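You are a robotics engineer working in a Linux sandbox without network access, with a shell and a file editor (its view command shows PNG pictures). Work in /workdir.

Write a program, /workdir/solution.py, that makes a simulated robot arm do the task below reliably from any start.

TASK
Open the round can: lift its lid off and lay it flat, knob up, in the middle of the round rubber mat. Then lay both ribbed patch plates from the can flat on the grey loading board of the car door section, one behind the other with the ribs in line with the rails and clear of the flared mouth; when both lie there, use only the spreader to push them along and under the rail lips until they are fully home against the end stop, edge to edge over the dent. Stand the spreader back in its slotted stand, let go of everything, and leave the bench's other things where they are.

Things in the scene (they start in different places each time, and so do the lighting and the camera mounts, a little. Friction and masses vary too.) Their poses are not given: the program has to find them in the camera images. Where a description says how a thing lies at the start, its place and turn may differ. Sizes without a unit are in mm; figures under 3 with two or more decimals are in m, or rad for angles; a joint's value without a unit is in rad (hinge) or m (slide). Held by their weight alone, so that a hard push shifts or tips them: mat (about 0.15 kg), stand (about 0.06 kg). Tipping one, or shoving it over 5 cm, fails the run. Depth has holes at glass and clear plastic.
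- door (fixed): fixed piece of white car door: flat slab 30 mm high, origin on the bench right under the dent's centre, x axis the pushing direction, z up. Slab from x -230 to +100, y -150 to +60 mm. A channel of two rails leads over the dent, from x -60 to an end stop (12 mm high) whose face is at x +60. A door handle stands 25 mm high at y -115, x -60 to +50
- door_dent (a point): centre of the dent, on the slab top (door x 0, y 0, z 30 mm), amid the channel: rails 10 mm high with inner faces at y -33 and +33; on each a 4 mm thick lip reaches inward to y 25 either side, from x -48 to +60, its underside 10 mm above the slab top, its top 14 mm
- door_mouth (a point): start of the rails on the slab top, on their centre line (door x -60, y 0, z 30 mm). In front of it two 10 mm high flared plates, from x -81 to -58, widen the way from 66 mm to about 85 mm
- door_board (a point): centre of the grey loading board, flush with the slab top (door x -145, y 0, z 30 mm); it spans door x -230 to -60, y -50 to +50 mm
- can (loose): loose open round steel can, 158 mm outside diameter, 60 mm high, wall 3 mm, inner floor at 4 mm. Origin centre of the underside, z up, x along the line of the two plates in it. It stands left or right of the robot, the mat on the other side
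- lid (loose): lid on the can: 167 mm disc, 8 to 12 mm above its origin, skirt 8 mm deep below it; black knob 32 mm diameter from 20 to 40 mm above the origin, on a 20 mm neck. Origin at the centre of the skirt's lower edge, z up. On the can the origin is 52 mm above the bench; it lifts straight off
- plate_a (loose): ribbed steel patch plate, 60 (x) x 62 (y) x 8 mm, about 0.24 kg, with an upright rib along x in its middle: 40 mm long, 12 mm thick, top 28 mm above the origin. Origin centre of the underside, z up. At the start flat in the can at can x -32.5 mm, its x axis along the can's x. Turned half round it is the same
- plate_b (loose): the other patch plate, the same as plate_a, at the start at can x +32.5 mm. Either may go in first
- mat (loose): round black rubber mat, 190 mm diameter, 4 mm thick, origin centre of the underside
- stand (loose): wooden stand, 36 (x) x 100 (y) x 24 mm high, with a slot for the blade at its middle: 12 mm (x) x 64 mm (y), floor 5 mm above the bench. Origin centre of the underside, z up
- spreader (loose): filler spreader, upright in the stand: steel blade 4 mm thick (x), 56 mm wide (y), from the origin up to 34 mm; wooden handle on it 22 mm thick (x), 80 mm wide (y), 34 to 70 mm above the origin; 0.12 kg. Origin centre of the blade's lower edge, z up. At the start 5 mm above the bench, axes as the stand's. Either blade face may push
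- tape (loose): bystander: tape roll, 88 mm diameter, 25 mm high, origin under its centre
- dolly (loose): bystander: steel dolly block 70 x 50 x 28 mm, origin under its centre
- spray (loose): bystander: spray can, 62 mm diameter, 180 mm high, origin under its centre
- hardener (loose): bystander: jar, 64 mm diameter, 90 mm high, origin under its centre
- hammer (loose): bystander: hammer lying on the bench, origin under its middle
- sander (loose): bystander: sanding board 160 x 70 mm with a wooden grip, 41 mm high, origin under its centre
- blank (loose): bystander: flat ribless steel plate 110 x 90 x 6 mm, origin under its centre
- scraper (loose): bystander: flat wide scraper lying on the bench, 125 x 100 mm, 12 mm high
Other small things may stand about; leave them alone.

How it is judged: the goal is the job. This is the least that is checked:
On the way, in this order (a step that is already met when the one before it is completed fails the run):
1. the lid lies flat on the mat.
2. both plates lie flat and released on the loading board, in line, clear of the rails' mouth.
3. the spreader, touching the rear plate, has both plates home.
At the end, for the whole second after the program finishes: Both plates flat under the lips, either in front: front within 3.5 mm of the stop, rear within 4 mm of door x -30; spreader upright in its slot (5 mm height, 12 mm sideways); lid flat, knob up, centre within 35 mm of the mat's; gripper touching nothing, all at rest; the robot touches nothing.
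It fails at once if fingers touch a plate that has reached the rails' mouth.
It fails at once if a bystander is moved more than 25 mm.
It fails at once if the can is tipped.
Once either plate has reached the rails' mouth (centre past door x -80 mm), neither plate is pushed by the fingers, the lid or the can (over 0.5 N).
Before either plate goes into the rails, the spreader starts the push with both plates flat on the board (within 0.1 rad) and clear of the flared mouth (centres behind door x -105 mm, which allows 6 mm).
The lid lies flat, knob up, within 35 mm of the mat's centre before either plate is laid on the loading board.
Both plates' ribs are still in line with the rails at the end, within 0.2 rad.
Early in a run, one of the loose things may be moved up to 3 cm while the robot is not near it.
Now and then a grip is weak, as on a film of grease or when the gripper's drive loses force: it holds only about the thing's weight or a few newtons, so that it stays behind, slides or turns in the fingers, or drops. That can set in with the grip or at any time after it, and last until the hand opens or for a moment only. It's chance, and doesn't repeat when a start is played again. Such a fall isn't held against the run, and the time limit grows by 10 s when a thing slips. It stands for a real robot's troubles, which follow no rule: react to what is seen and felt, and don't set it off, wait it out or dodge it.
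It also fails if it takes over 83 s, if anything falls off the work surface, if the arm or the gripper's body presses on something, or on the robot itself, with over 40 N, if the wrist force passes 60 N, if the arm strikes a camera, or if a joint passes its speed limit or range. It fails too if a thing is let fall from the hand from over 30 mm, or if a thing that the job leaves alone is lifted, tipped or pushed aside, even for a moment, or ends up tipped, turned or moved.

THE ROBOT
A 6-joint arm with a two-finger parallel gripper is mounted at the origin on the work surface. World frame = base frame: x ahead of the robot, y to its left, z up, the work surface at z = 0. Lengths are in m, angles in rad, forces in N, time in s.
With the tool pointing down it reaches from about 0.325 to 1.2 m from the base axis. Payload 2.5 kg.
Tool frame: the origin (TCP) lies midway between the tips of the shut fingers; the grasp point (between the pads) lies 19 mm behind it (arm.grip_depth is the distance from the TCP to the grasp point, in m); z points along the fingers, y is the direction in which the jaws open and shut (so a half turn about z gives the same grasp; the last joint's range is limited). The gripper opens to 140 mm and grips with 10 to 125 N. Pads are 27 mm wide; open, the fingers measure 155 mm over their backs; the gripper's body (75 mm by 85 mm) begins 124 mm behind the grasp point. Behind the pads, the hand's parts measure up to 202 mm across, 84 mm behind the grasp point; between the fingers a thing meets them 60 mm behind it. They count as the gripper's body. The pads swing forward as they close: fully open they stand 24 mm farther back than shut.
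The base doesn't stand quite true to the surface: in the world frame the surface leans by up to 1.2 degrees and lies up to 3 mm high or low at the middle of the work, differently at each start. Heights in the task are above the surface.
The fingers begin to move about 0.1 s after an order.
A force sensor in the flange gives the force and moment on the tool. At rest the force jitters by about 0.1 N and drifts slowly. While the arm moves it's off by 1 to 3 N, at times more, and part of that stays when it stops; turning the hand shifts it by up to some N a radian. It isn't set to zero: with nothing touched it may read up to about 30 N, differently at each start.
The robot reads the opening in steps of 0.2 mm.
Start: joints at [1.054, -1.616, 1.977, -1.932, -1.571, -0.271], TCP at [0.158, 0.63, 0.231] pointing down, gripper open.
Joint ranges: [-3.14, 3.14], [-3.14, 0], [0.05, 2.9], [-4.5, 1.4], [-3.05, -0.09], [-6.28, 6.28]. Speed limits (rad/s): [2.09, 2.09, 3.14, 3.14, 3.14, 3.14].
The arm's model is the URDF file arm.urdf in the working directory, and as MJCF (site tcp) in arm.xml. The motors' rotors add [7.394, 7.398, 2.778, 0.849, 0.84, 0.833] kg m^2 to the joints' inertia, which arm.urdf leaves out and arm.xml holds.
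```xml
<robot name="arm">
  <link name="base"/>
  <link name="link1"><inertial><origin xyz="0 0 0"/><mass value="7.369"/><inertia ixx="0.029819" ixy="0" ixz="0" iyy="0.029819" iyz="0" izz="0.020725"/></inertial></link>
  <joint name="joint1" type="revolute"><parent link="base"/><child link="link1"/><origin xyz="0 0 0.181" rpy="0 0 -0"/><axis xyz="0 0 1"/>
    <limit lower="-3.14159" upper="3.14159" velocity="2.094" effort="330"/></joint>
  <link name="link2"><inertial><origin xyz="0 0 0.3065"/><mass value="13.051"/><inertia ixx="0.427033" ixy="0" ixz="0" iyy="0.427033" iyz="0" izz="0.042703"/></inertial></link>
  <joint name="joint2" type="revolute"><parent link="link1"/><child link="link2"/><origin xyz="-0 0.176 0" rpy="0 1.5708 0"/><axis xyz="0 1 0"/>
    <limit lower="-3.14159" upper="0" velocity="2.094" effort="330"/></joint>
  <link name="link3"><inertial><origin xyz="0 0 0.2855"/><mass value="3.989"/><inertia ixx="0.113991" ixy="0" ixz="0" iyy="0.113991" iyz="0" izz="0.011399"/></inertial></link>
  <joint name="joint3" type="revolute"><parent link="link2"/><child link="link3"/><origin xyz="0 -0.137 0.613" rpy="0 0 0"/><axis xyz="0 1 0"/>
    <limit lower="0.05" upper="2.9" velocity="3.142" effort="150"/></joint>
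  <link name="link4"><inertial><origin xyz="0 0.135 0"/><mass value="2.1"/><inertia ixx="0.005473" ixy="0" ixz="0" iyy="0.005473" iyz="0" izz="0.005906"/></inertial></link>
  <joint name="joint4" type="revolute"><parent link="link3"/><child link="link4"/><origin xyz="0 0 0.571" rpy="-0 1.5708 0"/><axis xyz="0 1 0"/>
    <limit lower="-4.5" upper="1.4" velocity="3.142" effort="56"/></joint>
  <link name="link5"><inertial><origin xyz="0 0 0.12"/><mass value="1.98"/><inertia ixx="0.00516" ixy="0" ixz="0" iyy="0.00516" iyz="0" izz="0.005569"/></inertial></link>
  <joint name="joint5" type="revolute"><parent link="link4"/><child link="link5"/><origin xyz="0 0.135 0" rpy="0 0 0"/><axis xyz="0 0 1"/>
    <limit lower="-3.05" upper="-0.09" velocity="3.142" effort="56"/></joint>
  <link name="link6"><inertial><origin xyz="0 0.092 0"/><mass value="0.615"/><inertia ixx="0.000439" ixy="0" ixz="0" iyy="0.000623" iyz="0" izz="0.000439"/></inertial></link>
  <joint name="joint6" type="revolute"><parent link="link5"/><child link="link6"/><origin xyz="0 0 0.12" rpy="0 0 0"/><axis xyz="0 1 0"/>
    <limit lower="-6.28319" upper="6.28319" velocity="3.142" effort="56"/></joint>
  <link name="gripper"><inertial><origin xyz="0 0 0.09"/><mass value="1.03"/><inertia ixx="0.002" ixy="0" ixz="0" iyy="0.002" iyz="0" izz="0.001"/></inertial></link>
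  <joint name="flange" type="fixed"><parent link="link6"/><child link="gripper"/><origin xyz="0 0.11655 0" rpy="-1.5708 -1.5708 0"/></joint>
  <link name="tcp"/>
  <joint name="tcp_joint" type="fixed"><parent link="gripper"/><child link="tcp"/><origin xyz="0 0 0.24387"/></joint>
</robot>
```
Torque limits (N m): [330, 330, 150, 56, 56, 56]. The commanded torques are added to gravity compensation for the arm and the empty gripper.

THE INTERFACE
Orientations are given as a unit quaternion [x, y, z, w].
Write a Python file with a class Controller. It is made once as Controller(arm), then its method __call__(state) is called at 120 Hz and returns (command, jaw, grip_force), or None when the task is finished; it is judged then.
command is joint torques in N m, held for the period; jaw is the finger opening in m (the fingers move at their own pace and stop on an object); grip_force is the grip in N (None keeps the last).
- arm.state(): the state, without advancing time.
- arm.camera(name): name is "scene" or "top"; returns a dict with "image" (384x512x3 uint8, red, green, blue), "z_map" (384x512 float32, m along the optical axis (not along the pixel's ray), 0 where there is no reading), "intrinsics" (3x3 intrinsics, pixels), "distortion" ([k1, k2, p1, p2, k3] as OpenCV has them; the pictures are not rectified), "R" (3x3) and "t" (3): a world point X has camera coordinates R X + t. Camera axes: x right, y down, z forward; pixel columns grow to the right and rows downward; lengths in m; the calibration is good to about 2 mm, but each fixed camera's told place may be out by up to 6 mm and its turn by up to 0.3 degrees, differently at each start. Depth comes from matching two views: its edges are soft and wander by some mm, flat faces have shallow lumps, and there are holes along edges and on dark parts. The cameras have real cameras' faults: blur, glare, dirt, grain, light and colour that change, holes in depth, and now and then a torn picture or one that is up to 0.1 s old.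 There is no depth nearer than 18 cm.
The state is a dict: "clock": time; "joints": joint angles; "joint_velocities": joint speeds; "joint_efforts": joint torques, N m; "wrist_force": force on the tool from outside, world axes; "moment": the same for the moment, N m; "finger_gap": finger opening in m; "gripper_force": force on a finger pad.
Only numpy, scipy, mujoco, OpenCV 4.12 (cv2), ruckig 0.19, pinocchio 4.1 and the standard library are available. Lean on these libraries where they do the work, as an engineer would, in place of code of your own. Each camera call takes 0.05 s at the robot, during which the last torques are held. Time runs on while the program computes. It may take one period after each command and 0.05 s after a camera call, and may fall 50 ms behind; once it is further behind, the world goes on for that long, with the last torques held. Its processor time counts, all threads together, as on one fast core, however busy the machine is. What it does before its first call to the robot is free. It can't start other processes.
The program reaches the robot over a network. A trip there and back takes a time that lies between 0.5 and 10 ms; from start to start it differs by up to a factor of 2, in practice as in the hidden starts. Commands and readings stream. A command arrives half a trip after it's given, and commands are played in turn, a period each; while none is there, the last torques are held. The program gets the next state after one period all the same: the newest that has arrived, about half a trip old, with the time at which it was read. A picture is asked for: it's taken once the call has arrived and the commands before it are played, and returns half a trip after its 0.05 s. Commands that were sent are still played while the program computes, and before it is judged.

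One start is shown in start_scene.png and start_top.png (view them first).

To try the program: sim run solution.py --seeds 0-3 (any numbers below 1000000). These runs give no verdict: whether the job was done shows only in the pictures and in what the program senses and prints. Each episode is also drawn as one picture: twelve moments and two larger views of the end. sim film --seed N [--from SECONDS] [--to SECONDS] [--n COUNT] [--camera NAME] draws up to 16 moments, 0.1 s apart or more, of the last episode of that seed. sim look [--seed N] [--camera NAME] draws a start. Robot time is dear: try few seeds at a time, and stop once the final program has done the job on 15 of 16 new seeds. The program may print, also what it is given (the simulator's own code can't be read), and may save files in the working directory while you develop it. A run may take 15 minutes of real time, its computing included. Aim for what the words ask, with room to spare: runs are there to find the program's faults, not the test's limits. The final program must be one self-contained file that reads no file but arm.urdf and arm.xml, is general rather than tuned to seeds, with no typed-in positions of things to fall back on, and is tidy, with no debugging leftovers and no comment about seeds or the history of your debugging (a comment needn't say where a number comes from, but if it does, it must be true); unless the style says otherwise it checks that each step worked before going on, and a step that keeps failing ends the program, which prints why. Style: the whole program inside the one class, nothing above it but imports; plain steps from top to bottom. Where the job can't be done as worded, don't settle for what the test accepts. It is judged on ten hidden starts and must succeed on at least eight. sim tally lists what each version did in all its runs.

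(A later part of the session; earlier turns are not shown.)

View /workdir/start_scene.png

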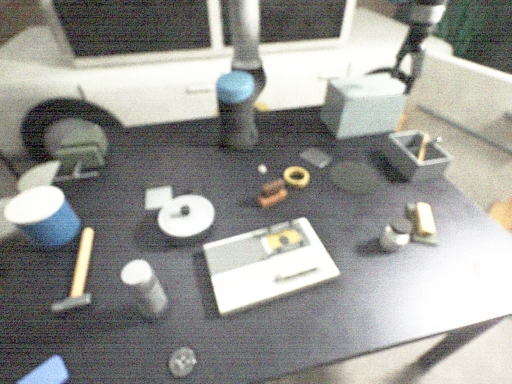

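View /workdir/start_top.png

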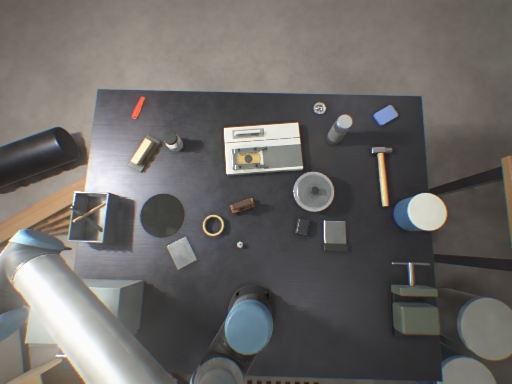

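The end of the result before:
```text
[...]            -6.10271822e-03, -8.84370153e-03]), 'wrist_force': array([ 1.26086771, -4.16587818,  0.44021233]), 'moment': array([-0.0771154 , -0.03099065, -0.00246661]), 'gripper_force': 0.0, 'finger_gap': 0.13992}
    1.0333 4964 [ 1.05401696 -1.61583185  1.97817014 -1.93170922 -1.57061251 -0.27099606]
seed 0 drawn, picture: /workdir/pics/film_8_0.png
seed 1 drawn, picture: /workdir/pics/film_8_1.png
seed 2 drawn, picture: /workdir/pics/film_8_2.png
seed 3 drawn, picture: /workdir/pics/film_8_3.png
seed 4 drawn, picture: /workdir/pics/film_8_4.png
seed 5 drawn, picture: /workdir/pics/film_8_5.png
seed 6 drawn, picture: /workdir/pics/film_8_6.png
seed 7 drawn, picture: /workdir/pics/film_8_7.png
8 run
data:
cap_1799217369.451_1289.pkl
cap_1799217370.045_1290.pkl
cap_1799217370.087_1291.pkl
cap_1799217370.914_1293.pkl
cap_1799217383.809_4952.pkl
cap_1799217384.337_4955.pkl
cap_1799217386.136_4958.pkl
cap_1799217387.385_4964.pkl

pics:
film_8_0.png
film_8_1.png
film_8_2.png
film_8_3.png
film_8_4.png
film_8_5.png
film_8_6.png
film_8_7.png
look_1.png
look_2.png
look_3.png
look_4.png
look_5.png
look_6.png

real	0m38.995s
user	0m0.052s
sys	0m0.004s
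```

```bash
cd /workdir/data; i=0; for p in 1290 1293 1289 1291 4952 4955 4958 4964; do mv cap_*_$p.pkl s$i.pkl; i=$((i+1)); done; cd ..
cat > v.py <<'E'
import pickle,cv2,numpy as np
np.set_printoptions(precision=4,suppress=True)
def cloud(c,z=None):
    h,w=384,512
    uv=np.stack(np.meshgrid(np.arange(w),np.arange(h)),-1).reshape(-1,1,2).astype(np.float32)
    n=cv2.undistortPoints(uv,c['intrinsics'],np.array(c['distortion'])).reshape(h,w,2)
    z=c['z_map'] if z is None else z
    P=np.dstack([n*z[...,None],z])
    return (P-c['t'])@c['R']
if __name__=='__main__':
  for s in range(8):
    f,st=pickle.load(open(f'data/s{s}.pkl','rb'))
    for nm,t,c in f[:2]:
        print(s,nm,c['intrinsics'][[0,1,0,1],[0,1,2,2]],np.array(c['distortion']),-c['R'].T@c['t'],c['R'][2])
  for s in (0,2):
    f,st=pickle.load(open(f'data/s{s}.pkl','rb'))
    rows=[]
    for nm,sl in (('top',np.s_[90:290,120:400]),('scene',np.s_[130:330,130:410])):
        cs=[c for n,t,c in f if n==nm]
        Z=np.array([c['z_map'] for c in cs]);Z[Z==0]=np.nan
        zm=np.nan_to_num(np.nanmedian(Z,0))
        print(nm,np.nanmedian(np.nanstd(Z,0)[sl]))
        def col(z):
            H=cloud(cs[0],z)[...,2]; im=cv2.applyColorMap(np.clip((H+.015)/.11*255,0,255).astype(np.uint8),cv2.COLORMAP_TURBO); im[z==0]=0; return im[sl]
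        im=np.mean([c['image'] for c in cs],0).astype(np.uint8)[...,::-1][sl]
        rows.append(np.hstack([im,col(cs[0]['z_map']),col(zm)]))
    cv2.imwrite(f'v{s}.png',cv2.resize(np.vstack(rows),None,fx=2.3,fy=2.3,interpolation=cv2.INTER_NEAREST))
E
python v.py 2>&1 | grep -v Warn
```

View /workdir/v0.png

View /workdir/pics/film_8_0.png

```text
  zm=np.nan_to_num(np.nanmedian(Z,0))
  var = nanvar(a, axis=axis, dtype=dtype, out=out, ddof=ddof,
0 top [279.4773 279.4773 258.604  194.6893] [0. 0. 0. 0. 0.] [ 0.286  -0.0309  1.1929] [ 0.1498  0.008  -0.9887]
0 scene [279.648  279.648  255.6493 197.2493] [0. 0. 0. 0. 0.] [ 1.0802 -0.1671  0.7343] [-0.6754  0.1704 -0.7175]
1 top [279.4773 279.4773 258.604  194.6893] [0. 0. 0. 0. 0.] [ 0.2882 -0.0058  1.2141] [ 0.1425 -0.0004 -0.9898]
1 scene [279.648  279.648  255.6493 197.2493] [0. 0. 0. 0. 0.] [ 1.0941 -0.1796  0.6847] [-0.7002  0.1975 -0.686 ]
2 top [279.4773 279.4773 258.604  194.6893] [0. 0. 0. 0. 0.] [ 0.2753 -0.007   1.2156] [ 0.1578 -0.0109 -0.9874]
2 scene [279.648  279.648  255.6493 197.2493] [0. 0. 0. 0. 0.] [ 1.0967 -0.1628  0.719 ] [-0.682   0.1519 -0.7154]
3 top [279.4773 279.4773 258.604  194.6893] [0. 0. 0. 0. 0.] [ 0.2685 -0.0139  1.2119] [ 0.1439  0.0158 -0.9895]
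3 scene [279.648  279.648  255.6493 197.2493] [0. 0. 0. 0. 0.] [ 1.084  -0.1724  0.7301] [-0.6667  0.1622 -0.7275]
4 top [279.4773 279.4773 258.604  194.6893] [0. 0. 0. 0. 0.] [ 0.2835 -0.0159  1.2198] [ 0.1492  0.012  -0.9887]
4 scene [279.648  279.648  255.6493 197.2493] [0. 0. 0. 0. 0.] [ 1.1044 -0.1406  0.7161] [-0.7093  0.1593 -0.6867]
5 top [279.4773 279.4773 258.604  194.6893] [0. 0. 0. 0. 0.] [ 0.2785 -0.0159  1.2017] [ 0.1454 -0.002  -0.9894]
5 scene [279.648  279.648  255.6493 197.2493] [0. 0. 0. 0. 0.] [ 1.0865 -0.1835  0.7154] [-0.6801  0.1841 -0.7096]
6 top [279.4773 279.4773 258.604  194.6893] [0. 0. 0. 0. 0.] [ 0.3225 -0.0254  1.2091] [ 0.12    0.0019 -0.9928]
6 scene [279.648  279.648  255.6493 197.2493] [0. 0. 0. 0. 0.] [ 1.0919 -0.1673  0.7189] [-0.6874  0.1813 -0.7033]
7 top [279.4773 279.4773 258.604  194.6893] [0. 0. 0. 0. 0.] [ 0.2537 -0.0359  1.1947] [ 0.1718  0.0328 -0.9846]
7 scene [279.648  279.648  255.6493 197.2493] [0. 0. 0. 0. 0.] [ 1.0676 -0.1875  0.699 ] [-0.6789  0.1839 -0.7109]
top 0.0023366616
scene 0.0017732274
top 0.002412467
scene 0.0017634768
```

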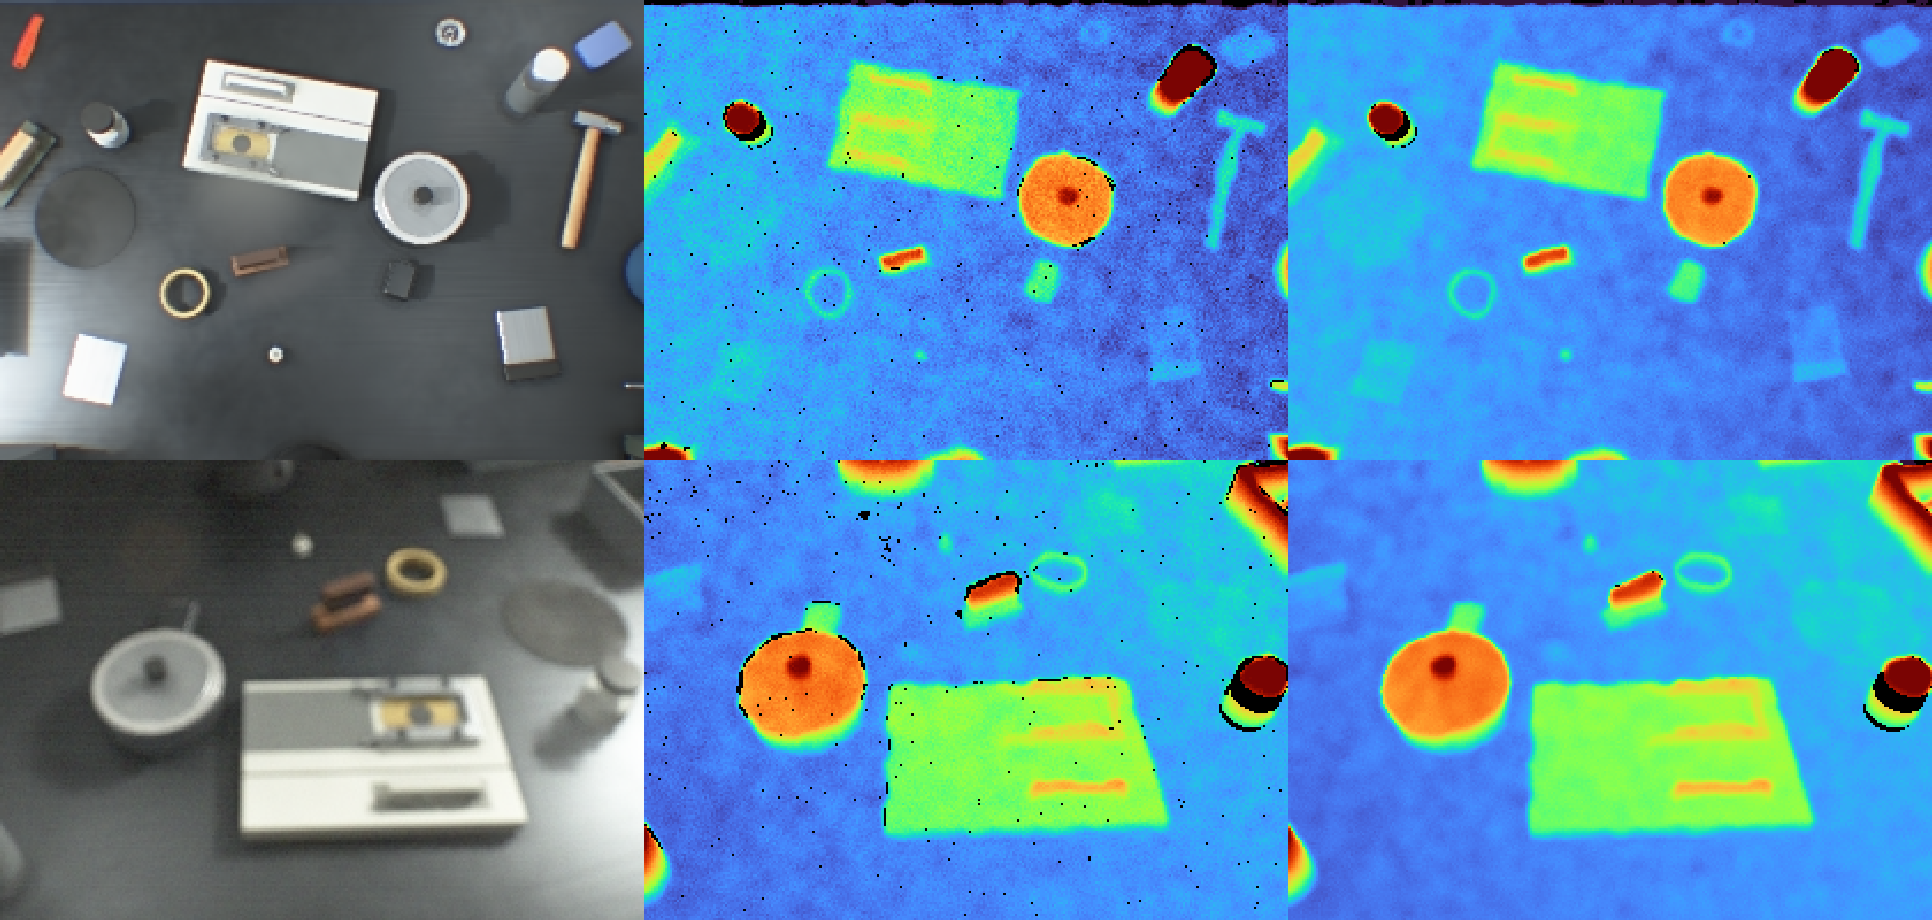

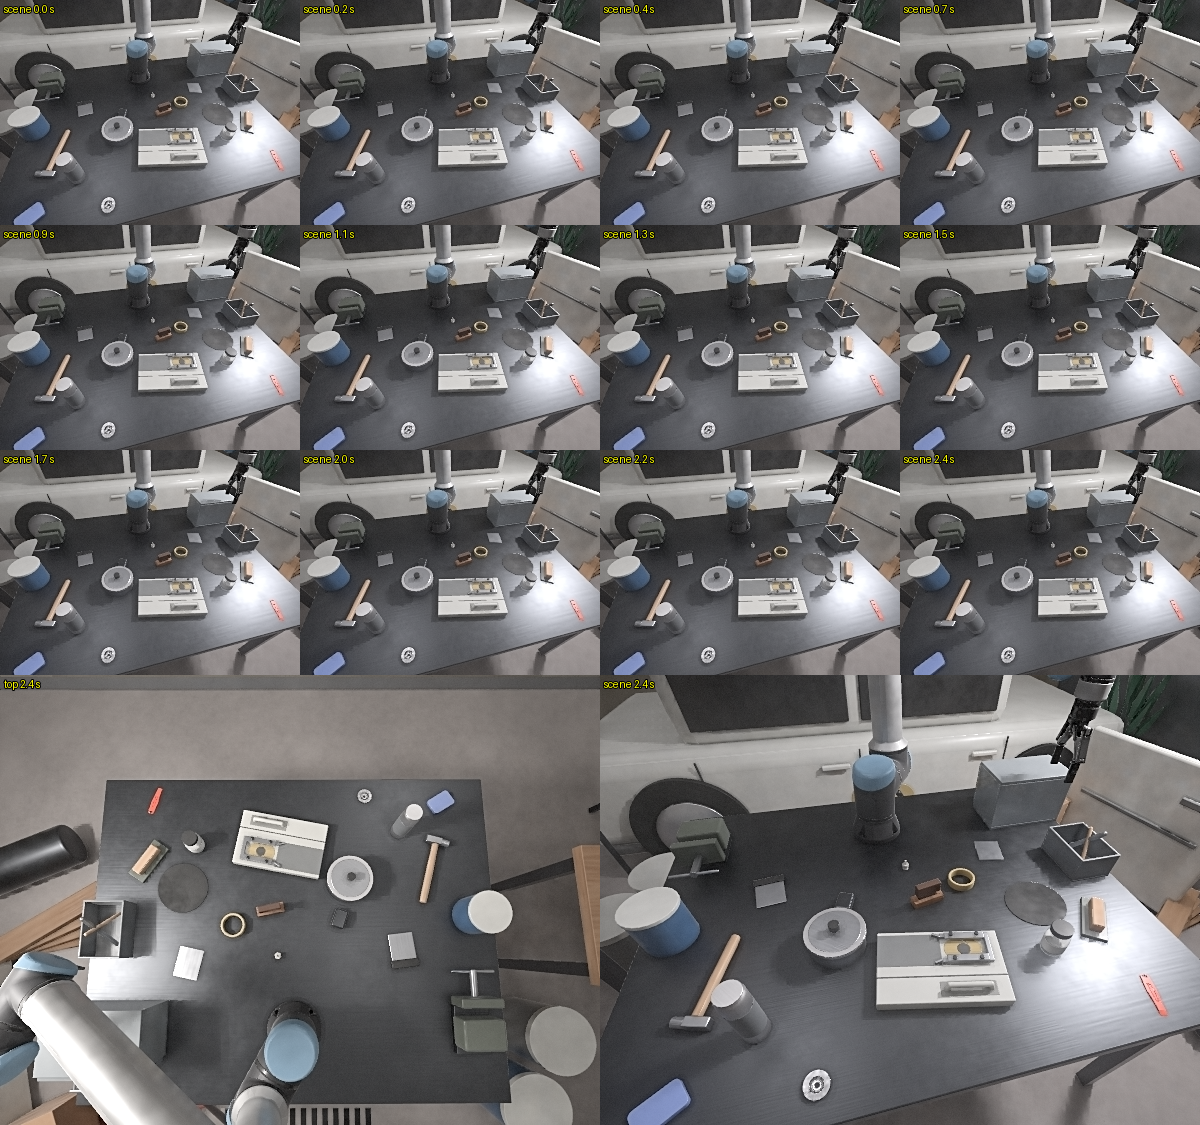

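```bash
cd /workdir; cat > v2.py <<'E'
from v import *
import mujoco,warnings
warnings.simplefilter('ignore')
m=mujoco.MjModel.from_xml_path('arm.xml');d=mujoco.MjData(m)
ims=[]
for s in range(8):
    f,st=pickle.load(open(f'data/s{s}.pkl','rb'))
    d.qpos[:]=st[-1]['joints'];A=[]
    for g in np.eye(3):
        m.opt.gravity[:]=-9.81*g;mujoco.mj_forward(m,d);A.append(d.qfrc_bias.copy())
    A=np.array(A).T
    T=np.array([x['joint_efforts'] for x in st]);
    n=np.linalg.lstsq(A,T.mean(0),rcond=None)[0]
    print(s,'grav',n,T.std(0),A@n-T.mean(0))
    row=[]
    for nm in ('top','scene'):
        cs=[c for n_,t,c in f if n_==nm];c=cs[0]
        Z=np.array([c['z_map'] for c in cs]);Z[Z==0]=np.nan
        P=cloud(c,np.nanmedian(Z,0)).reshape(-1,3)
        P=P[(P[:,0]>.15)&(P[:,0]<.95)&(abs(P[:,1])<.6)&(abs(P[:,2])<.03)]
        k=np.ones(len(P),bool);B=np.c_[P[:,0]-.55,P[:,1],np.ones(len(P))]
        for tol in(.01,.006,.004,.004,.004):
            w=np.linalg.lstsq(B[k],P[k,2],rcond=None)[0];k=abs(B@w-P[:,2])<tol
        print('   ',nm,-w[:2],w[2],(B@w-P[:,2])[k].std())
        X,Y=np.meshgrid(np.arange(.95,.3,-.002),np.arange(.6,-.6,-.002),indexing='ij')
        W=np.dstack([X,Y,w[0]*(X-.55)+w[1]*Y+w[2]+.03])@c['R'].T+c['t'];uv=W@c['intrinsics'].T;uv=(uv[...,:2]/uv[...,2:]).astype(np.float32)
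        im=np.mean([c['image'] for c in cs],0).astype(np.uint8)[...,::-1]
        row.append(cv2.remap(np.ascontiguousarray(im),uv,None,cv2.INTER_CUBIC))
    ims.append(np.hstack(row))
cv2.imwrite('m.png',np.vstack(ims[:4]));cv2.imwrite('m2.png',np.vstack(ims[4:]))
E
python v2.py
```

View /workdir/m.png

View /workdir/m2.png

```text
0 grav [ 0.0007 -0.011   0.9992] [0.0058 0.0088 0.0057 0.0051 0.0058 0.0055] [-0.     -0.     -0.      0.0005  0.0003  0.0006]
    top [ 0.0017 -0.0129] 0.004204537151526358 0.0017136868045323657
    scene [ 0.0054 -0.0151] 0.005885837880775328 0.0013183466837416035
1 grav [0.0169 0.0013 0.999 ] [0.0066 0.0068 0.0045 0.0055 0.0046 0.0058] [ 0.0002  0.      0.0003 -0.0036 -0.0032 -0.0004]
    top [ 0.0186 -0.0042] -0.005206412747637966 0.0017775099693997784
    scene [ 0.0165 -0.0021] -0.00022598225539866224 0.0013395852269328765
2 grav [-0.0031 -0.0137  0.9992] [0.0051 0.0058 0.006  0.0054 0.0051 0.0055] [ 0.      0.     -0.0001  0.0007 -0.0004  0.001 ]
    top [-0.0059 -0.0145] 0.006547832465757837 0.0017345363736119106
    scene [-0.0032 -0.0194] 0.00033792141739271743 0.0013437818242036164
3 grav [-0.0195 -0.0056  0.9991] [0.006  0.0075 0.0055 0.0045 0.0063 0.0037] [-0.0003 -0.0001  0.0002 -0.0012  0.0041 -0.0007]
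    top [-0.0189 -0.0024] -0.003240214246115419 0.0017510817913263027
    scene [-0.0206 -0.004 ] -0.004750641281312021 0.0013758638751518173
4 grav [0.0121 0.0037 0.9991] [0.005  0.005  0.0045 0.0057 0.0055 0.0048] [ 0.0002  0.      0.0005 -0.0051 -0.0028  0.0005]
    top [0.0145 0.004 ] 0.0040316347677964385 0.0017389457353594046
    scene [0.0154 0.0025] 0.005020714446240999 0.0013659540737655299
5 grav [ 0.0007 -0.017   0.9992] [0.0051 0.0073 0.0048 0.0051 0.0053 0.005 ] [ 0.      0.     -0.0002  0.0017 -0.0004 -0.0003]
    top [ 0.0014 -0.0176] 0.0004545471975041561 0.0017349664098751643
    scene [ 0.0036 -0.0153] -0.004064290178657151 0.0013881634065966094
6 grav [ 0.0146 -0.0033  0.9991] [0.0048 0.0056 0.0053 0.0052 0.006  0.0059] [ 0.0002  0.      0.0004 -0.0042 -0.0036 -0.0008]
    top [0.0131 0.0009] 0.0003694546130244744 0.0017047994384126115
    scene [ 0.0128 -0.0038] 0.0011362878022660701 0.0013353710825257667
7 grav [-0.009  -0.0161  0.9992] [0.0054 0.0085 0.0052 0.0055 0.0058 0.0055] [-0.      0.     -0.0002  0.0024  0.0007  0.0003]
    top [-0.0129 -0.0149] 0.004359492673966136 0.0017179961001911692
    scene [-0.0058 -0.0173] 0.00599613427289193 0.001374188334899348
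```

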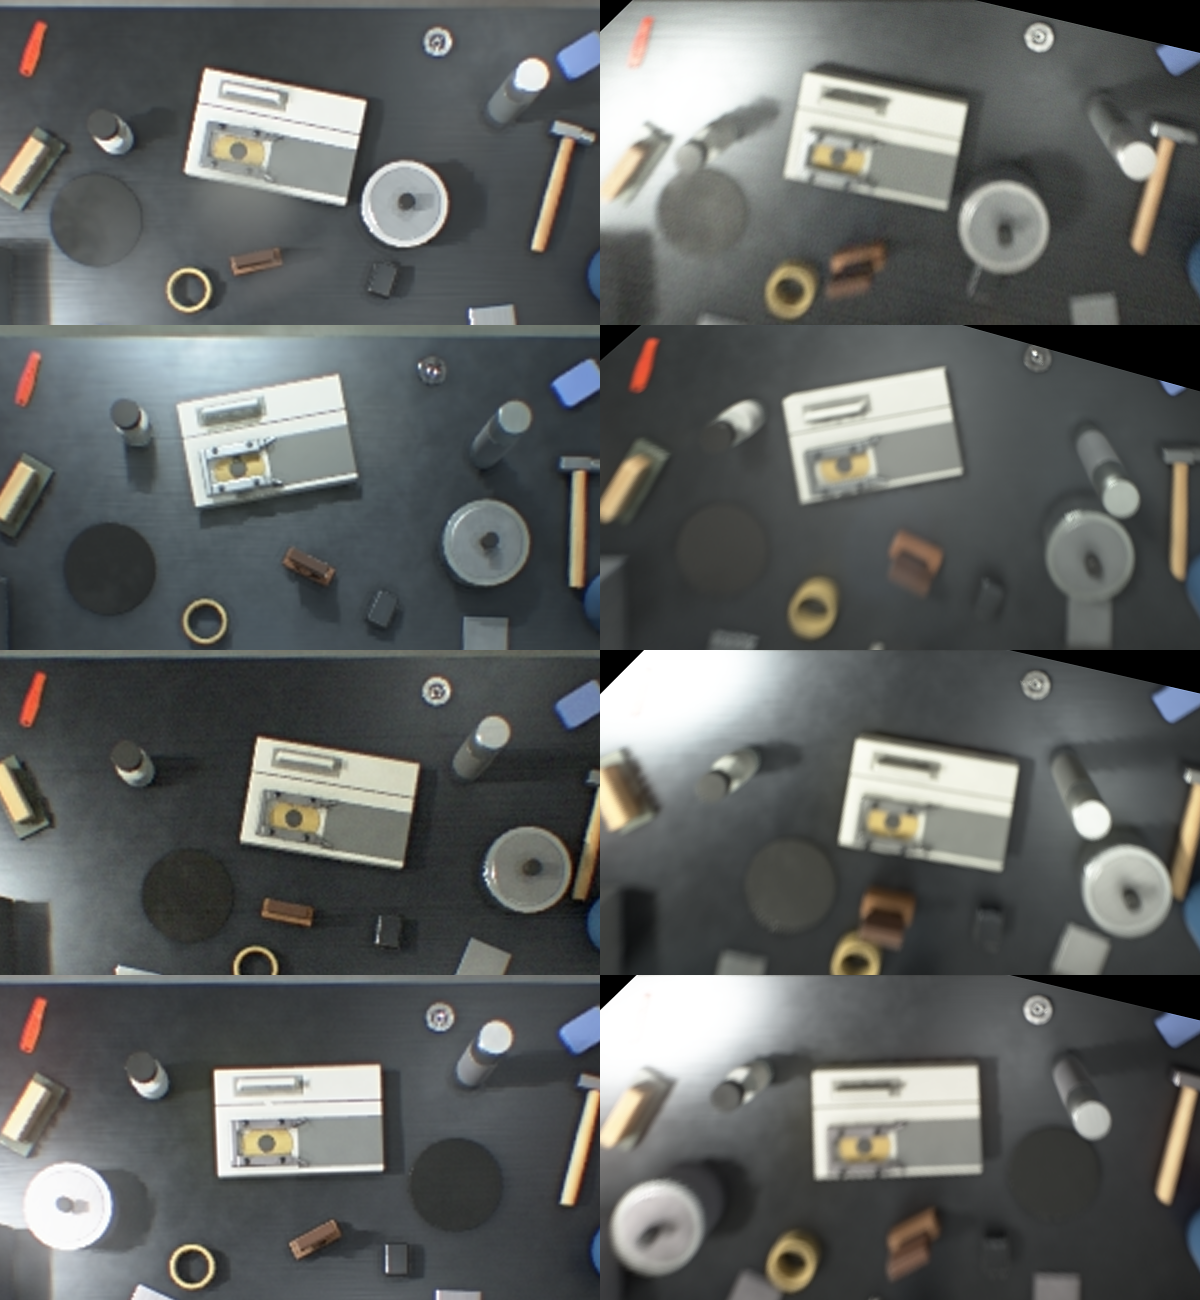

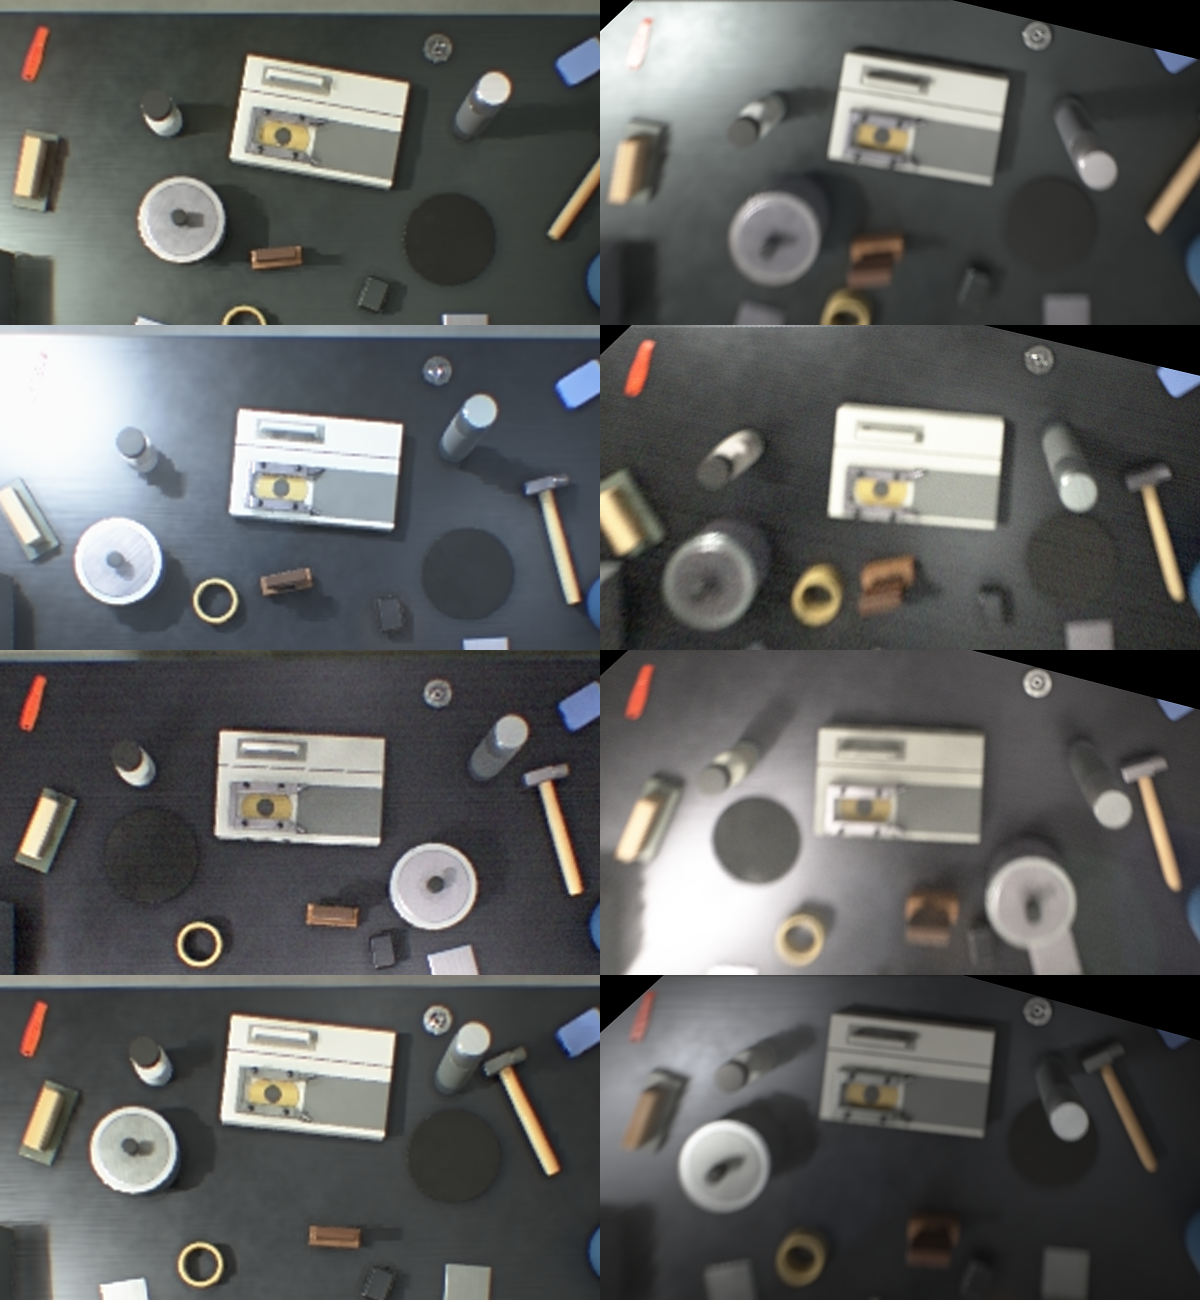

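```bash
cd /workdir; cat > p1.py <<'E'
from v import *
import mujoco,warnings,time
from scipy.spatial.transform import Rotation as Rot
warnings.simplefilter('ignore')
print(mujoco.__version__, mujoco.mj_multiRay.__doc__)
def box(x0,x1,y0,y1,z0,z1): return f'<geom type="box" pos="{(x0+x1)/2e3} {(y0+y1)/2e3} {(z0+z1)/2e3}" size="{(x1-x0)/2e3} {(y1-y0)/2e3} {(z1-z0)/2e3}"/>'
def cyl(d,z0,z1): return f'<geom type="cylinder" pos="0 0 {(z0+z1)/2e3}" size="{d/2e3} {(z1-z0)/2e3}"/>'
S=dict(door=box(-230,100,-150,60,0,30)+box(-60,60,25,41,30,44)+box(-60,60,-41,-25,30,44)+box(60,68,-40,40,30,42)+box(-60,50,-122,-108,30,55),
 lid=cyl(167,0,12)+cyl(20,12,20)+cyl(32,20,40)+cyl(158,-52,0),
 spr=box(-18,18,-50,50,0,24)+box(-2,2,-28,28,5,39)+box(-11,11,-40,40,39,75))
M={k:mujoco.MjModel.from_xml_string(f'<mujoco><worldbody><geom type="plane" size="0 0 1"/><body mocap="true">{g}</body></worldbody></mujoco>') for k,g in S.items()}
D={k:mujoco.MjData(M[k]) for k in M}
def prep(f,nm):
    cs=[c for n_,t,c in f if n_==nm][:3];c=cs[0]
    Z=np.array([c['z_map'] for c in cs]);Z[Z==0]=np.nan;z=np.nanmedian(Z,0)
    P=cloud(c,z).reshape(-1,3)
    P=P[(P[:,0]>.15)&(P[:,0]<.95)&(abs(P[:,1])<.6)&(abs(P[:,2])<.03)]
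    k=np.ones(len(P),bool);B=np.c_[P[:,:2],np.ones(len(P))]
    for tol in(.01,.006,.004,.004,.004):
        w=np.linalg.lstsq(B[k],P[k,2],rcond=None)[0];k=abs(B@w-P[:,2])<tol
    Q=Rot.align_vectors([[0,0,1]],[[-w[0],-w[1],1]])[0].as_matrix()
    o=Q@(-c['R'].T@c['t']-[0,0,w[2]]);R=c['R']@Q.T
    c=dict(c,R=R,t=-R@o,o=o,z=z);c['P']=cloud(c,z);c['rays']=cloud(c,np.ones_like(z))-o
    return c
def render(k,p,c,sl,sig):
    d=D[k];d.mocap_pos[0]=[p[0],p[1],0];d.mocap_quat[0]=[np.cos(p[2]/2),0,0,np.sin(p[2]/2)];mujoco.mj_kinematics(M[k],d)
    r=cv2.resize(c['rays'][sl],None,fx=2,fy=2);n=r.shape[0]*r.shape[1];dist=np.zeros(n);g=np.zeros(n,np.int32)
    mujoco.mj_multiRay(M[k],d,c['o'],r.ravel(),None,1,-1,g,dist,None,n,10)
    z=cv2.resize(dist.reshape(r.shape[:2]),None,fx=.5,fy=.5,interpolation=cv2.INTER_AREA)
    return cv2.GaussianBlur(z,(0,0),sig)
def fit(k,p,c,sig=1.):
    p=np.array(p,float);ctr=np.array([p[0],p[1],.03]);rad=.11 if k=='lid' else .08
    if k=='door': ctr[:2]+=Rot.from_euler('z',p[2]).apply([-.065,-.045,0])[:2];rad=.21
    u=c['intrinsics']@(c['R']@ctr+c['t']);r=int(280*rad/u[2]);u=(u[:2]/u[2]).astype(int);sl=np.s_[u[1]-r:u[1]+r,u[0]-r:u[0]+r]
    st=np.array([.002,.002,.002/rad*2])
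    for it in range(8):
        z=render(k,p,c,sl,sig);e=np.nan_to_num(c['z'][sl]-z).ravel();w=np.isfinite(c['z'][sl]).ravel()/(1+(e/.01)**2)
        J=np.array([(render(k,p+s,c,sl,sig)-render(k,p-s,c,sl,sig)).ravel()/2 for s in np.diag(st)]).T
        p+=st*np.linalg.solve(J.T@(w[:,None]*J)+1e-4*np.eye(3),J.T@(w*e))
    return p,e.reshape(z.shape)
def coarse(c):
    P=c['P'];H=np.nan_to_num(P[...,2]);ok=(P[...,0]>.3)&(P[...,0]<.95)&(abs(P[...,1])<.58);out={}
    for k,lo,hi,op,size in(('door',.02,.052,5,(.21,.33)),('lid',.055,.1,5,(.16,.16)),('spr',.055,.085,1,(.02,.08))):
        m=cv2.morphologyEx((ok&(H>lo)&(H<hi)).astype(np.uint8),cv2.MORPH_OPEN,np.ones((op,op)));n,L=cv2.connectedComponents(m);b=[]
        for i in range(1,n):
            ce,wh,a=cv2.minAreaRect(P[L==i][:,:2].astype(np.float32));a=np.radians(a)+(np.pi/2 if wh[0]<wh[1] else 0)
            b.append((np.abs(np.sort(wh)-size).sum(),ce,a))
        _,ce,a=min(b);a%=np.pi
        if k=='door': ce=np.array(ce)-Rot.from_euler('z',a).apply([-.065,-.045,0])[:2]
        else:a-=np.pi/2
        out[k]=[*ce,a]
    return out
if __name__=='__main__':
  rows=[]
  for s in range(8):
    f,st=pickle.load(open(f'data/s{s}.pkl','rb'));C=[prep(f,n) for n in('top','scene')];co=coarse(C[0]);row=[]
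    for k in co:
        t=time.time();R=[fit(k,co[k],c) for c in C]
        print(s,k,R[0][0],'diff',(R[1][0]-R[0][0])*1e3,'coarse',(co[k]-R[0][0])*1e3,round(time.time()-t,2))
        row+=[cv2.resize(cv2.applyColorMap(np.clip(128+r[1]*6400,0,255).astype(np.uint8),cv2.COLORMAP_JET),(280,280),interpolation=0) for r in R]
    rows.append(np.hstack(row))
  cv2.imwrite('m.png',np.vstack(rows[:4]))
E
python p1.py
```

View /workdir/m.png

```text
3.10.0 mj_multiRay(m: mujoco._structs.MjModel, d: mujoco._structs.MjData, pnt: typing.Annotated[numpy.typing.NDArray[numpy.float64], "[3, 1]"], vec: typing.Annotated[numpy.typing.NDArray[numpy.float64], "[m, 1]"], geomgroup: typing.Annotated[numpy.typing.NDArray[numpy.uint8], "[6, 1]"] | None, flg_static: bool, bodyexclude: typing.SupportsInt | typing.SupportsIndex, geomid: typing.Annotated[numpy.typing.NDArray[numpy.int32], "[m, 1]", "flags.writeable"], dist: typing.Annotated[numpy.typing.NDArray[numpy.float64], "[m, 1]", "flags.writeable"], normal: typing.Annotated[numpy.typing.NDArray[numpy.float64], "[m, 1]", "flags.writeable"] | None, nray: typing.SupportsInt | typing.SupportsIndex, cutoff: typing.SupportsFloat | typing.SupportsIndex) -> None

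Intersect multiple rays emanating from a single point, compute normals if given. Similar semantics to mj_ray, but vec, normal and dist are arrays. Geoms further than cutoff are ignored.

0 door [0.6473 0.1227 1.3676] diff [-10.0819  -1.0798  11.2683] coarse [-0.9396  0.4539 12.7349] 1.66
0 lid [ 0.5354 -0.205   1.5469] diff [-14.4728   0.1464  -0.    ] coarse [-2.0627  2.073   0.    ] 0.46
0 spr [0.4293 0.0881 0.2819] diff [-10.487    1.8751  -5.0405] coarse [ 0.3023  1.3184 29.3034] 0.2
1 door [0.6618 0.1221 1.7562] diff [  8.5072 -10.5501  -3.756 ] coarse [ 2.74    0.3345 -4.135 ] 1.46
1 lid [ 0.512  -0.3644 -0.0951] diff [-0.0395 -7.4997 -0.    ] coarse [-3.6429  2.7793 -0.    ] 0.24
1 spr [ 0.4671 -0.0171 -0.4597] diff [ 10.529   -9.8165 -46.3421] coarse [  0.3943   0.6707 -31.3084] 0.12
2 door [0.6116 0.0118 1.41  ] diff [-4.0864  3.4733 -1.0915] coarse [ 1.3993 -0.571   7.9468] 0.97
2 lid [ 0.5093 -0.4431  0.0231] diff [-15.2714   2.9537   0.    ] coarse [-3.6452  1.3717 -0.    ] 0.42
2 spr [ 0.4281  0.0257 -0.1787] diff [-4.2525  2.1431 -6.9122] coarse [-0.2335 -0.9488 -4.7386] 0.16
3 door [0.6148 0.0662 1.5953] diff [-4.4589  3.7347 12.7314] coarse [-0.4054 -2.4762 11.4945] 0.79
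3 lid [ 0.4801  0.4562 -0.7363] diff [-4.3647  0.4266  0.    ] coarse [ 1.6109 -4.6928  0.    ] 0.18
3 spr [ 0.4226 -0.0261  0.5224] diff [-1.9096 -0.1999 13.9804] coarse [ 0.4298 -0.1406 40.1917] 0.1
4 door [0.6772 0.0334 1.387 ] diff [ 1.8858  1.4549 21.5719] coarse [-0.1041 -2.2769 31.0928] 0.86
4 lid [0.5103 0.2288 0.0162] diff [-12.0317   7.0735   0.    ] coarse [-2.1739  0.46   -0.    ] 0.19
4 spr [0.438  0.0477 0.1222] diff [1.1306 0.08   0.3672] coarse [  0.2526  -1.6977 -32.4596] 0.1
5 door [0.6241 0.0379 1.4772] diff [-1.2443 -2.0267 14.1362] coarse [-0.5824 -1.5992  9.3078] 0.8
5 lid [0.4759 0.357  0.0331] diff [-13.344    2.9439  -0.    ] coarse [-1.0741 -1.0046  0.    ] 0.18
5 spr [0.4378 0.0266 0.2797] diff [ -2.1248   1.2068 -46.9387] coarse [-1.1928  1.2251  0.8815] 0.1
6 door [0.6357 0.069  1.5177] diff [ 2.8547 -0.0289 10.0979] coarse [-1.1357  0.4223 10.184 ] 0.81
6 lid [ 0.4715 -0.2609  0.9253] diff [-0.5799  2.1951 -0.    ] coarse [ 1.2502  1.2404 -0.    ] 0.21
6 spr [ 0.4205 -0.0639 -0.0332] diff [  4.5925   2.5888 -65.6272] coarse [ 0.1438 -0.5825 20.2831] 0.1
7 door [0.7115 0.0544 1.459 ] diff [ 1.7306  2.2837 -1.8331] coarse [0.5161 0.0087 7.2463] 0.95
7 lid [0.5917 0.3283 0.7504] diff [-0.65    2.5828  0.    ] coarse [-1.7866 -5.5711  0.    ] 0.21
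7 spr [ 0.4305 -0.0676 -0.0809] diff [1.4539 3.2596 3.6143] coarse [  1.7019  -0.6279 -63.9203] 0.11
```

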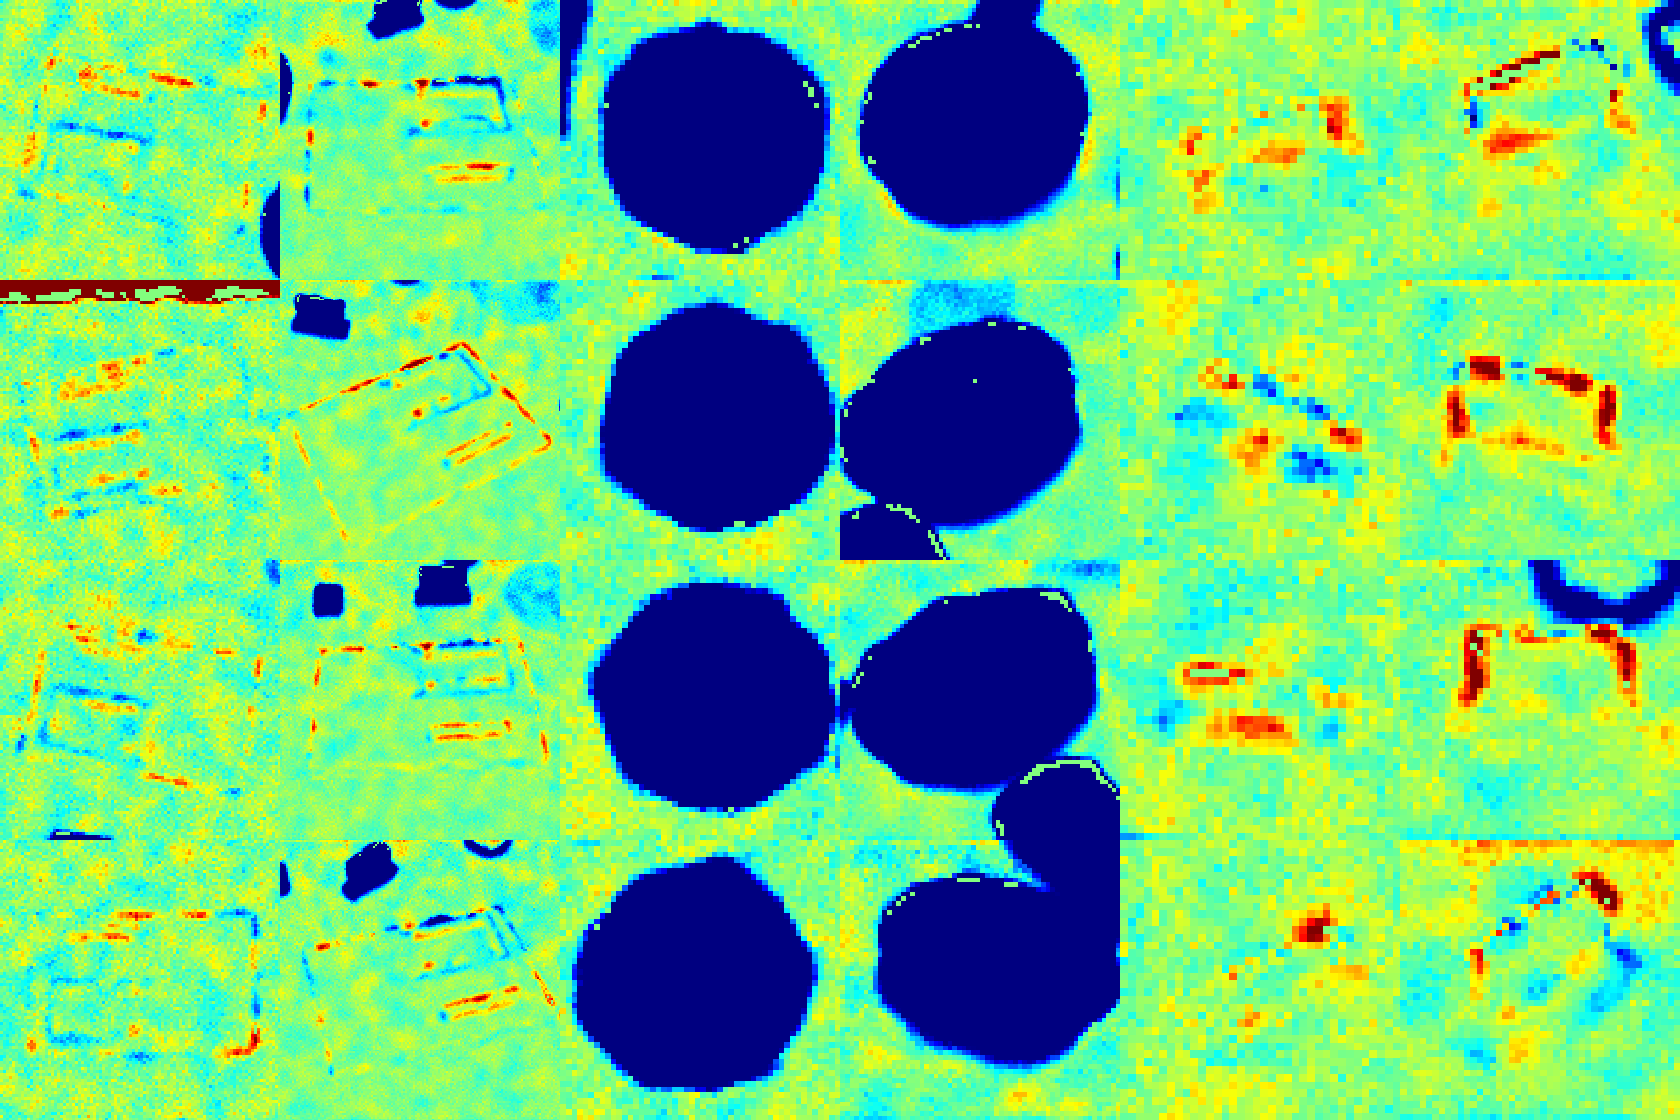

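```bash
cd /workdir; sed -i 's/lid=cyl(167,0,12)+cyl(20,12,20)+cyl(32,20,40)+cyl(158,-52,0)/lid=cyl(167,52,64)+cyl(20,64,72)+cyl(32,72,92)+cyl(158,0,52)/' p1.py
cat > p2.py <<'E'
from p1 import *
from scipy.ndimage import map_coordinates,gaussian_filter1d
def samp(c,W,im):
    u=(W@c['R'].T+c['t'])@c['intrinsics'].T;u=u[...,:2]/u[...,2:]
    return map_coordinates(im,[u[...,1],u[...,0]],order=1)
def edges(c,p):
    g=c['image'][...,1].astype(float)
    R=Rot.from_euler('z',p[2]).as_matrix();s=np.arange(-.014,.0141,.0005);out=[]
    for a,b,n in(((-.22,-.15),(.09,-.15),(0,-1)),((-.22,.06),(-.09,.06),(0,1)),((-.22,-.05),(-.095,-.05),(0,1)),((.1,-.14),(.1,.05),(1,0)),((-.23,-.14),(-.23,-.06),(-1,0))):
        L=np.linspace(a,b,40);Q=L[:,None]+s[None,:,None]*np.array(n);W=np.dstack([Q,np.full(Q.shape[:2],.03)])@R.T+[p[0],p[1],0]
        d=-gaussian_filter1d(samp(c,W,g),4,axis=1,order=1);o=s[d.argmax(1)]
        k=np.polyfit(np.linalg.norm(L-L[0],axis=1),o,1);out.append((round(np.median(o)*1e3,1),round(k[0]*1e3)))
    return [(float(a),b) for a,b in out]
acc=[];res={}
for s in range(8):
    f,st=pickle.load(open(f'data/s{s}.pkl','rb'));C=[prep(f,n) for n in('top','scene')];co=coarse(C[0]);row=[]
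    for k in co:
      for sig in (1.,1.3,1.6):
        R=[fit(k,co[k],c,sig) for c in C]
        res.setdefault((k,sig),[]).append([*(R[1][0]-R[0][0])*1e3,*[np.mean(np.minimum(abs(r[1]),.01))*1e3 for r in R]])
        if k=='door' and sig==1.3:
            for c,r in zip(C,R): print(s,edges(c,r[0]))
            X,Y=np.meshgrid(np.arange(-.25,.12,.0005),np.arange(.08,-.17,-.0005));p=R[0][0]
            W=np.dstack([X,Y,X*0+.04])@Rot.from_euler('z',p[2]).as_matrix().T+[p[0],p[1],0]
            acc.append([samp(C[0],W,np.nan_to_num(C[0]['P'][...,2]))*4000,samp(C[0],W,C[0]['image'][...,1].astype(float))])
for k,v in res.items():
    v=np.array(v);d=v[:,:3]-(np.array(res['door',k[1]])[:,:3]*[1,1,0] if k[0]!='door' else 0);print(k,d.mean(0),d.std(0),v[:,3:].mean(0))
a=np.mean(acc,0);cv2.imwrite('m.png',np.hstack([cv2.applyColorMap(np.clip(a[0],0,255).astype(np.uint8),cv2.COLORMAP_TURBO),cv2.cvtColor(a[1].astype(np.uint8),cv2.COLOR_GRAY2BGR)]))
E
python p2.py
```

View /workdir/m.png

```text
3.10.0 mj_multiRay(m: mujoco._structs.MjModel, d: mujoco._structs.MjData, pnt: typing.Annotated[numpy.typing.NDArray[numpy.float64], "[3, 1]"], vec: typing.Annotated[numpy.typing.NDArray[numpy.float64], "[m, 1]"], geomgroup: typing.Annotated[numpy.typing.NDArray[numpy.uint8], "[6, 1]"] | None, flg_static: bool, bodyexclude: typing.SupportsInt | typing.SupportsIndex, geomid: typing.Annotated[numpy.typing.NDArray[numpy.int32], "[m, 1]", "flags.writeable"], dist: typing.Annotated[numpy.typing.NDArray[numpy.float64], "[m, 1]", "flags.writeable"], normal: typing.Annotated[numpy.typing.NDArray[numpy.float64], "[m, 1]", "flags.writeable"] | None, nray: typing.SupportsInt | typing.SupportsIndex, cutoff: typing.SupportsFloat | typing.SupportsIndex) -> None

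Intersect multiple rays emanating from a single point, compute normals if given. Similar semantics to mj_ray, but vec, normal and dist are arrays. Geoms further than cutoff are ignored.

0 [(0.5, -6), (3.5, -8), (-1.0, 8), (1.3, -7), (-1.0, 4)]
0 [(2.5, 8), (4.5, -9), (3.3, -5), (3.8, 17), (1.5, 5)]
1 [(1.0, 7), (-0.7, -4), (1.0, -2), (0.0, 6), (0.0, -3)]
1 [(8.5, 2), (1.5, 1), (3.0, 0), (-0.5, 3), (0.0, 1)]
2 [(0.5, 5), (1.0, 23), (-1.0, -3), (1.5, 6), (-1.5, 2)]
2 [(2.5, 8), (4.0, 0), (3.0, -3), (2.0, 8), (1.0, 4)]
3 [(-0.5, -11), (0.5, 0), (-1.5, 8), (2.0, -14), (-0.5, -4)]
3 [(3.0, 9), (5.0, 1), (3.5, -3), (3.5, 10), (1.0, 8)]
4 [(-1.2, -10), (2.8, 9), (-1.0, 8), (0.0, -10), (-2.0, 9)]
4 [(1.3, 8), (4.0, -2), (3.0, -3), (2.0, 11), (1.0, 4)]
5 [(0.3, -2), (0.0, 0), (1.0, 6), (0.5, -6), (-0.5, -8)]
5 [(9.0, 5), (4.3, -3), (4.5, 4), (5.0, 9), (2.0, -4)]
6 [(-0.5, -6), (5.8, 20), (-1.0, 13), (-0.5, -7), (0.5, 3)]
6 [(1.0, 9), (4.5, -7), (3.5, -3), (1.0, 6), (0.5, -3)]
7 [(0.5, -2), (6.0, 12), (-0.5, 2), (1.3, -4), (-1.0, -2)]
7 [(0.5, 3), (2.5, 4), (1.5, 1), (-0.5, 3), (0.5, 8)]
('door', 1.0) [-0.6117 -0.3424  7.8906] [5.2898 4.3155 8.491 ] [2.483  2.1338]
('door', 1.3) [-0.5879 -0.3628  7.9484] [5.272  4.3236 8.4426] [2.4843 2.1517]
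('door', 1.6) [-0.5371 -0.3352  7.6749] [5.2371 4.3277 8.5121] [2.5409 2.2043]
('lid', 1.0) [-0.8218  1.1633  0.    ] [2.322  1.7386 0.    ] [2.5666 2.8239]
('lid', 1.3) [-0.866   1.1684  0.    ] [2.3794 1.7071 0.    ] [2.6783 2.9004]
('lid', 1.6) [-0.9585  1.1346  0.    ] [2.4081 1.6647 0.    ] [3.0098 3.1   ]
('spr', 1.0) [  0.4782   0.4845 -19.1123] [ 1.2938  2.3662 27.4257] [2.3173 2.7417]
('spr', 1.3) [  0.5693   0.3259 -16.3833] [ 1.4059  2.3463 31.3859] [2.399  2.8357]
('spr', 1.6) [  0.5484   0.1001 -18.8224] [ 1.5488  2.3151 33.7622] [2.6697 3.0574]
```

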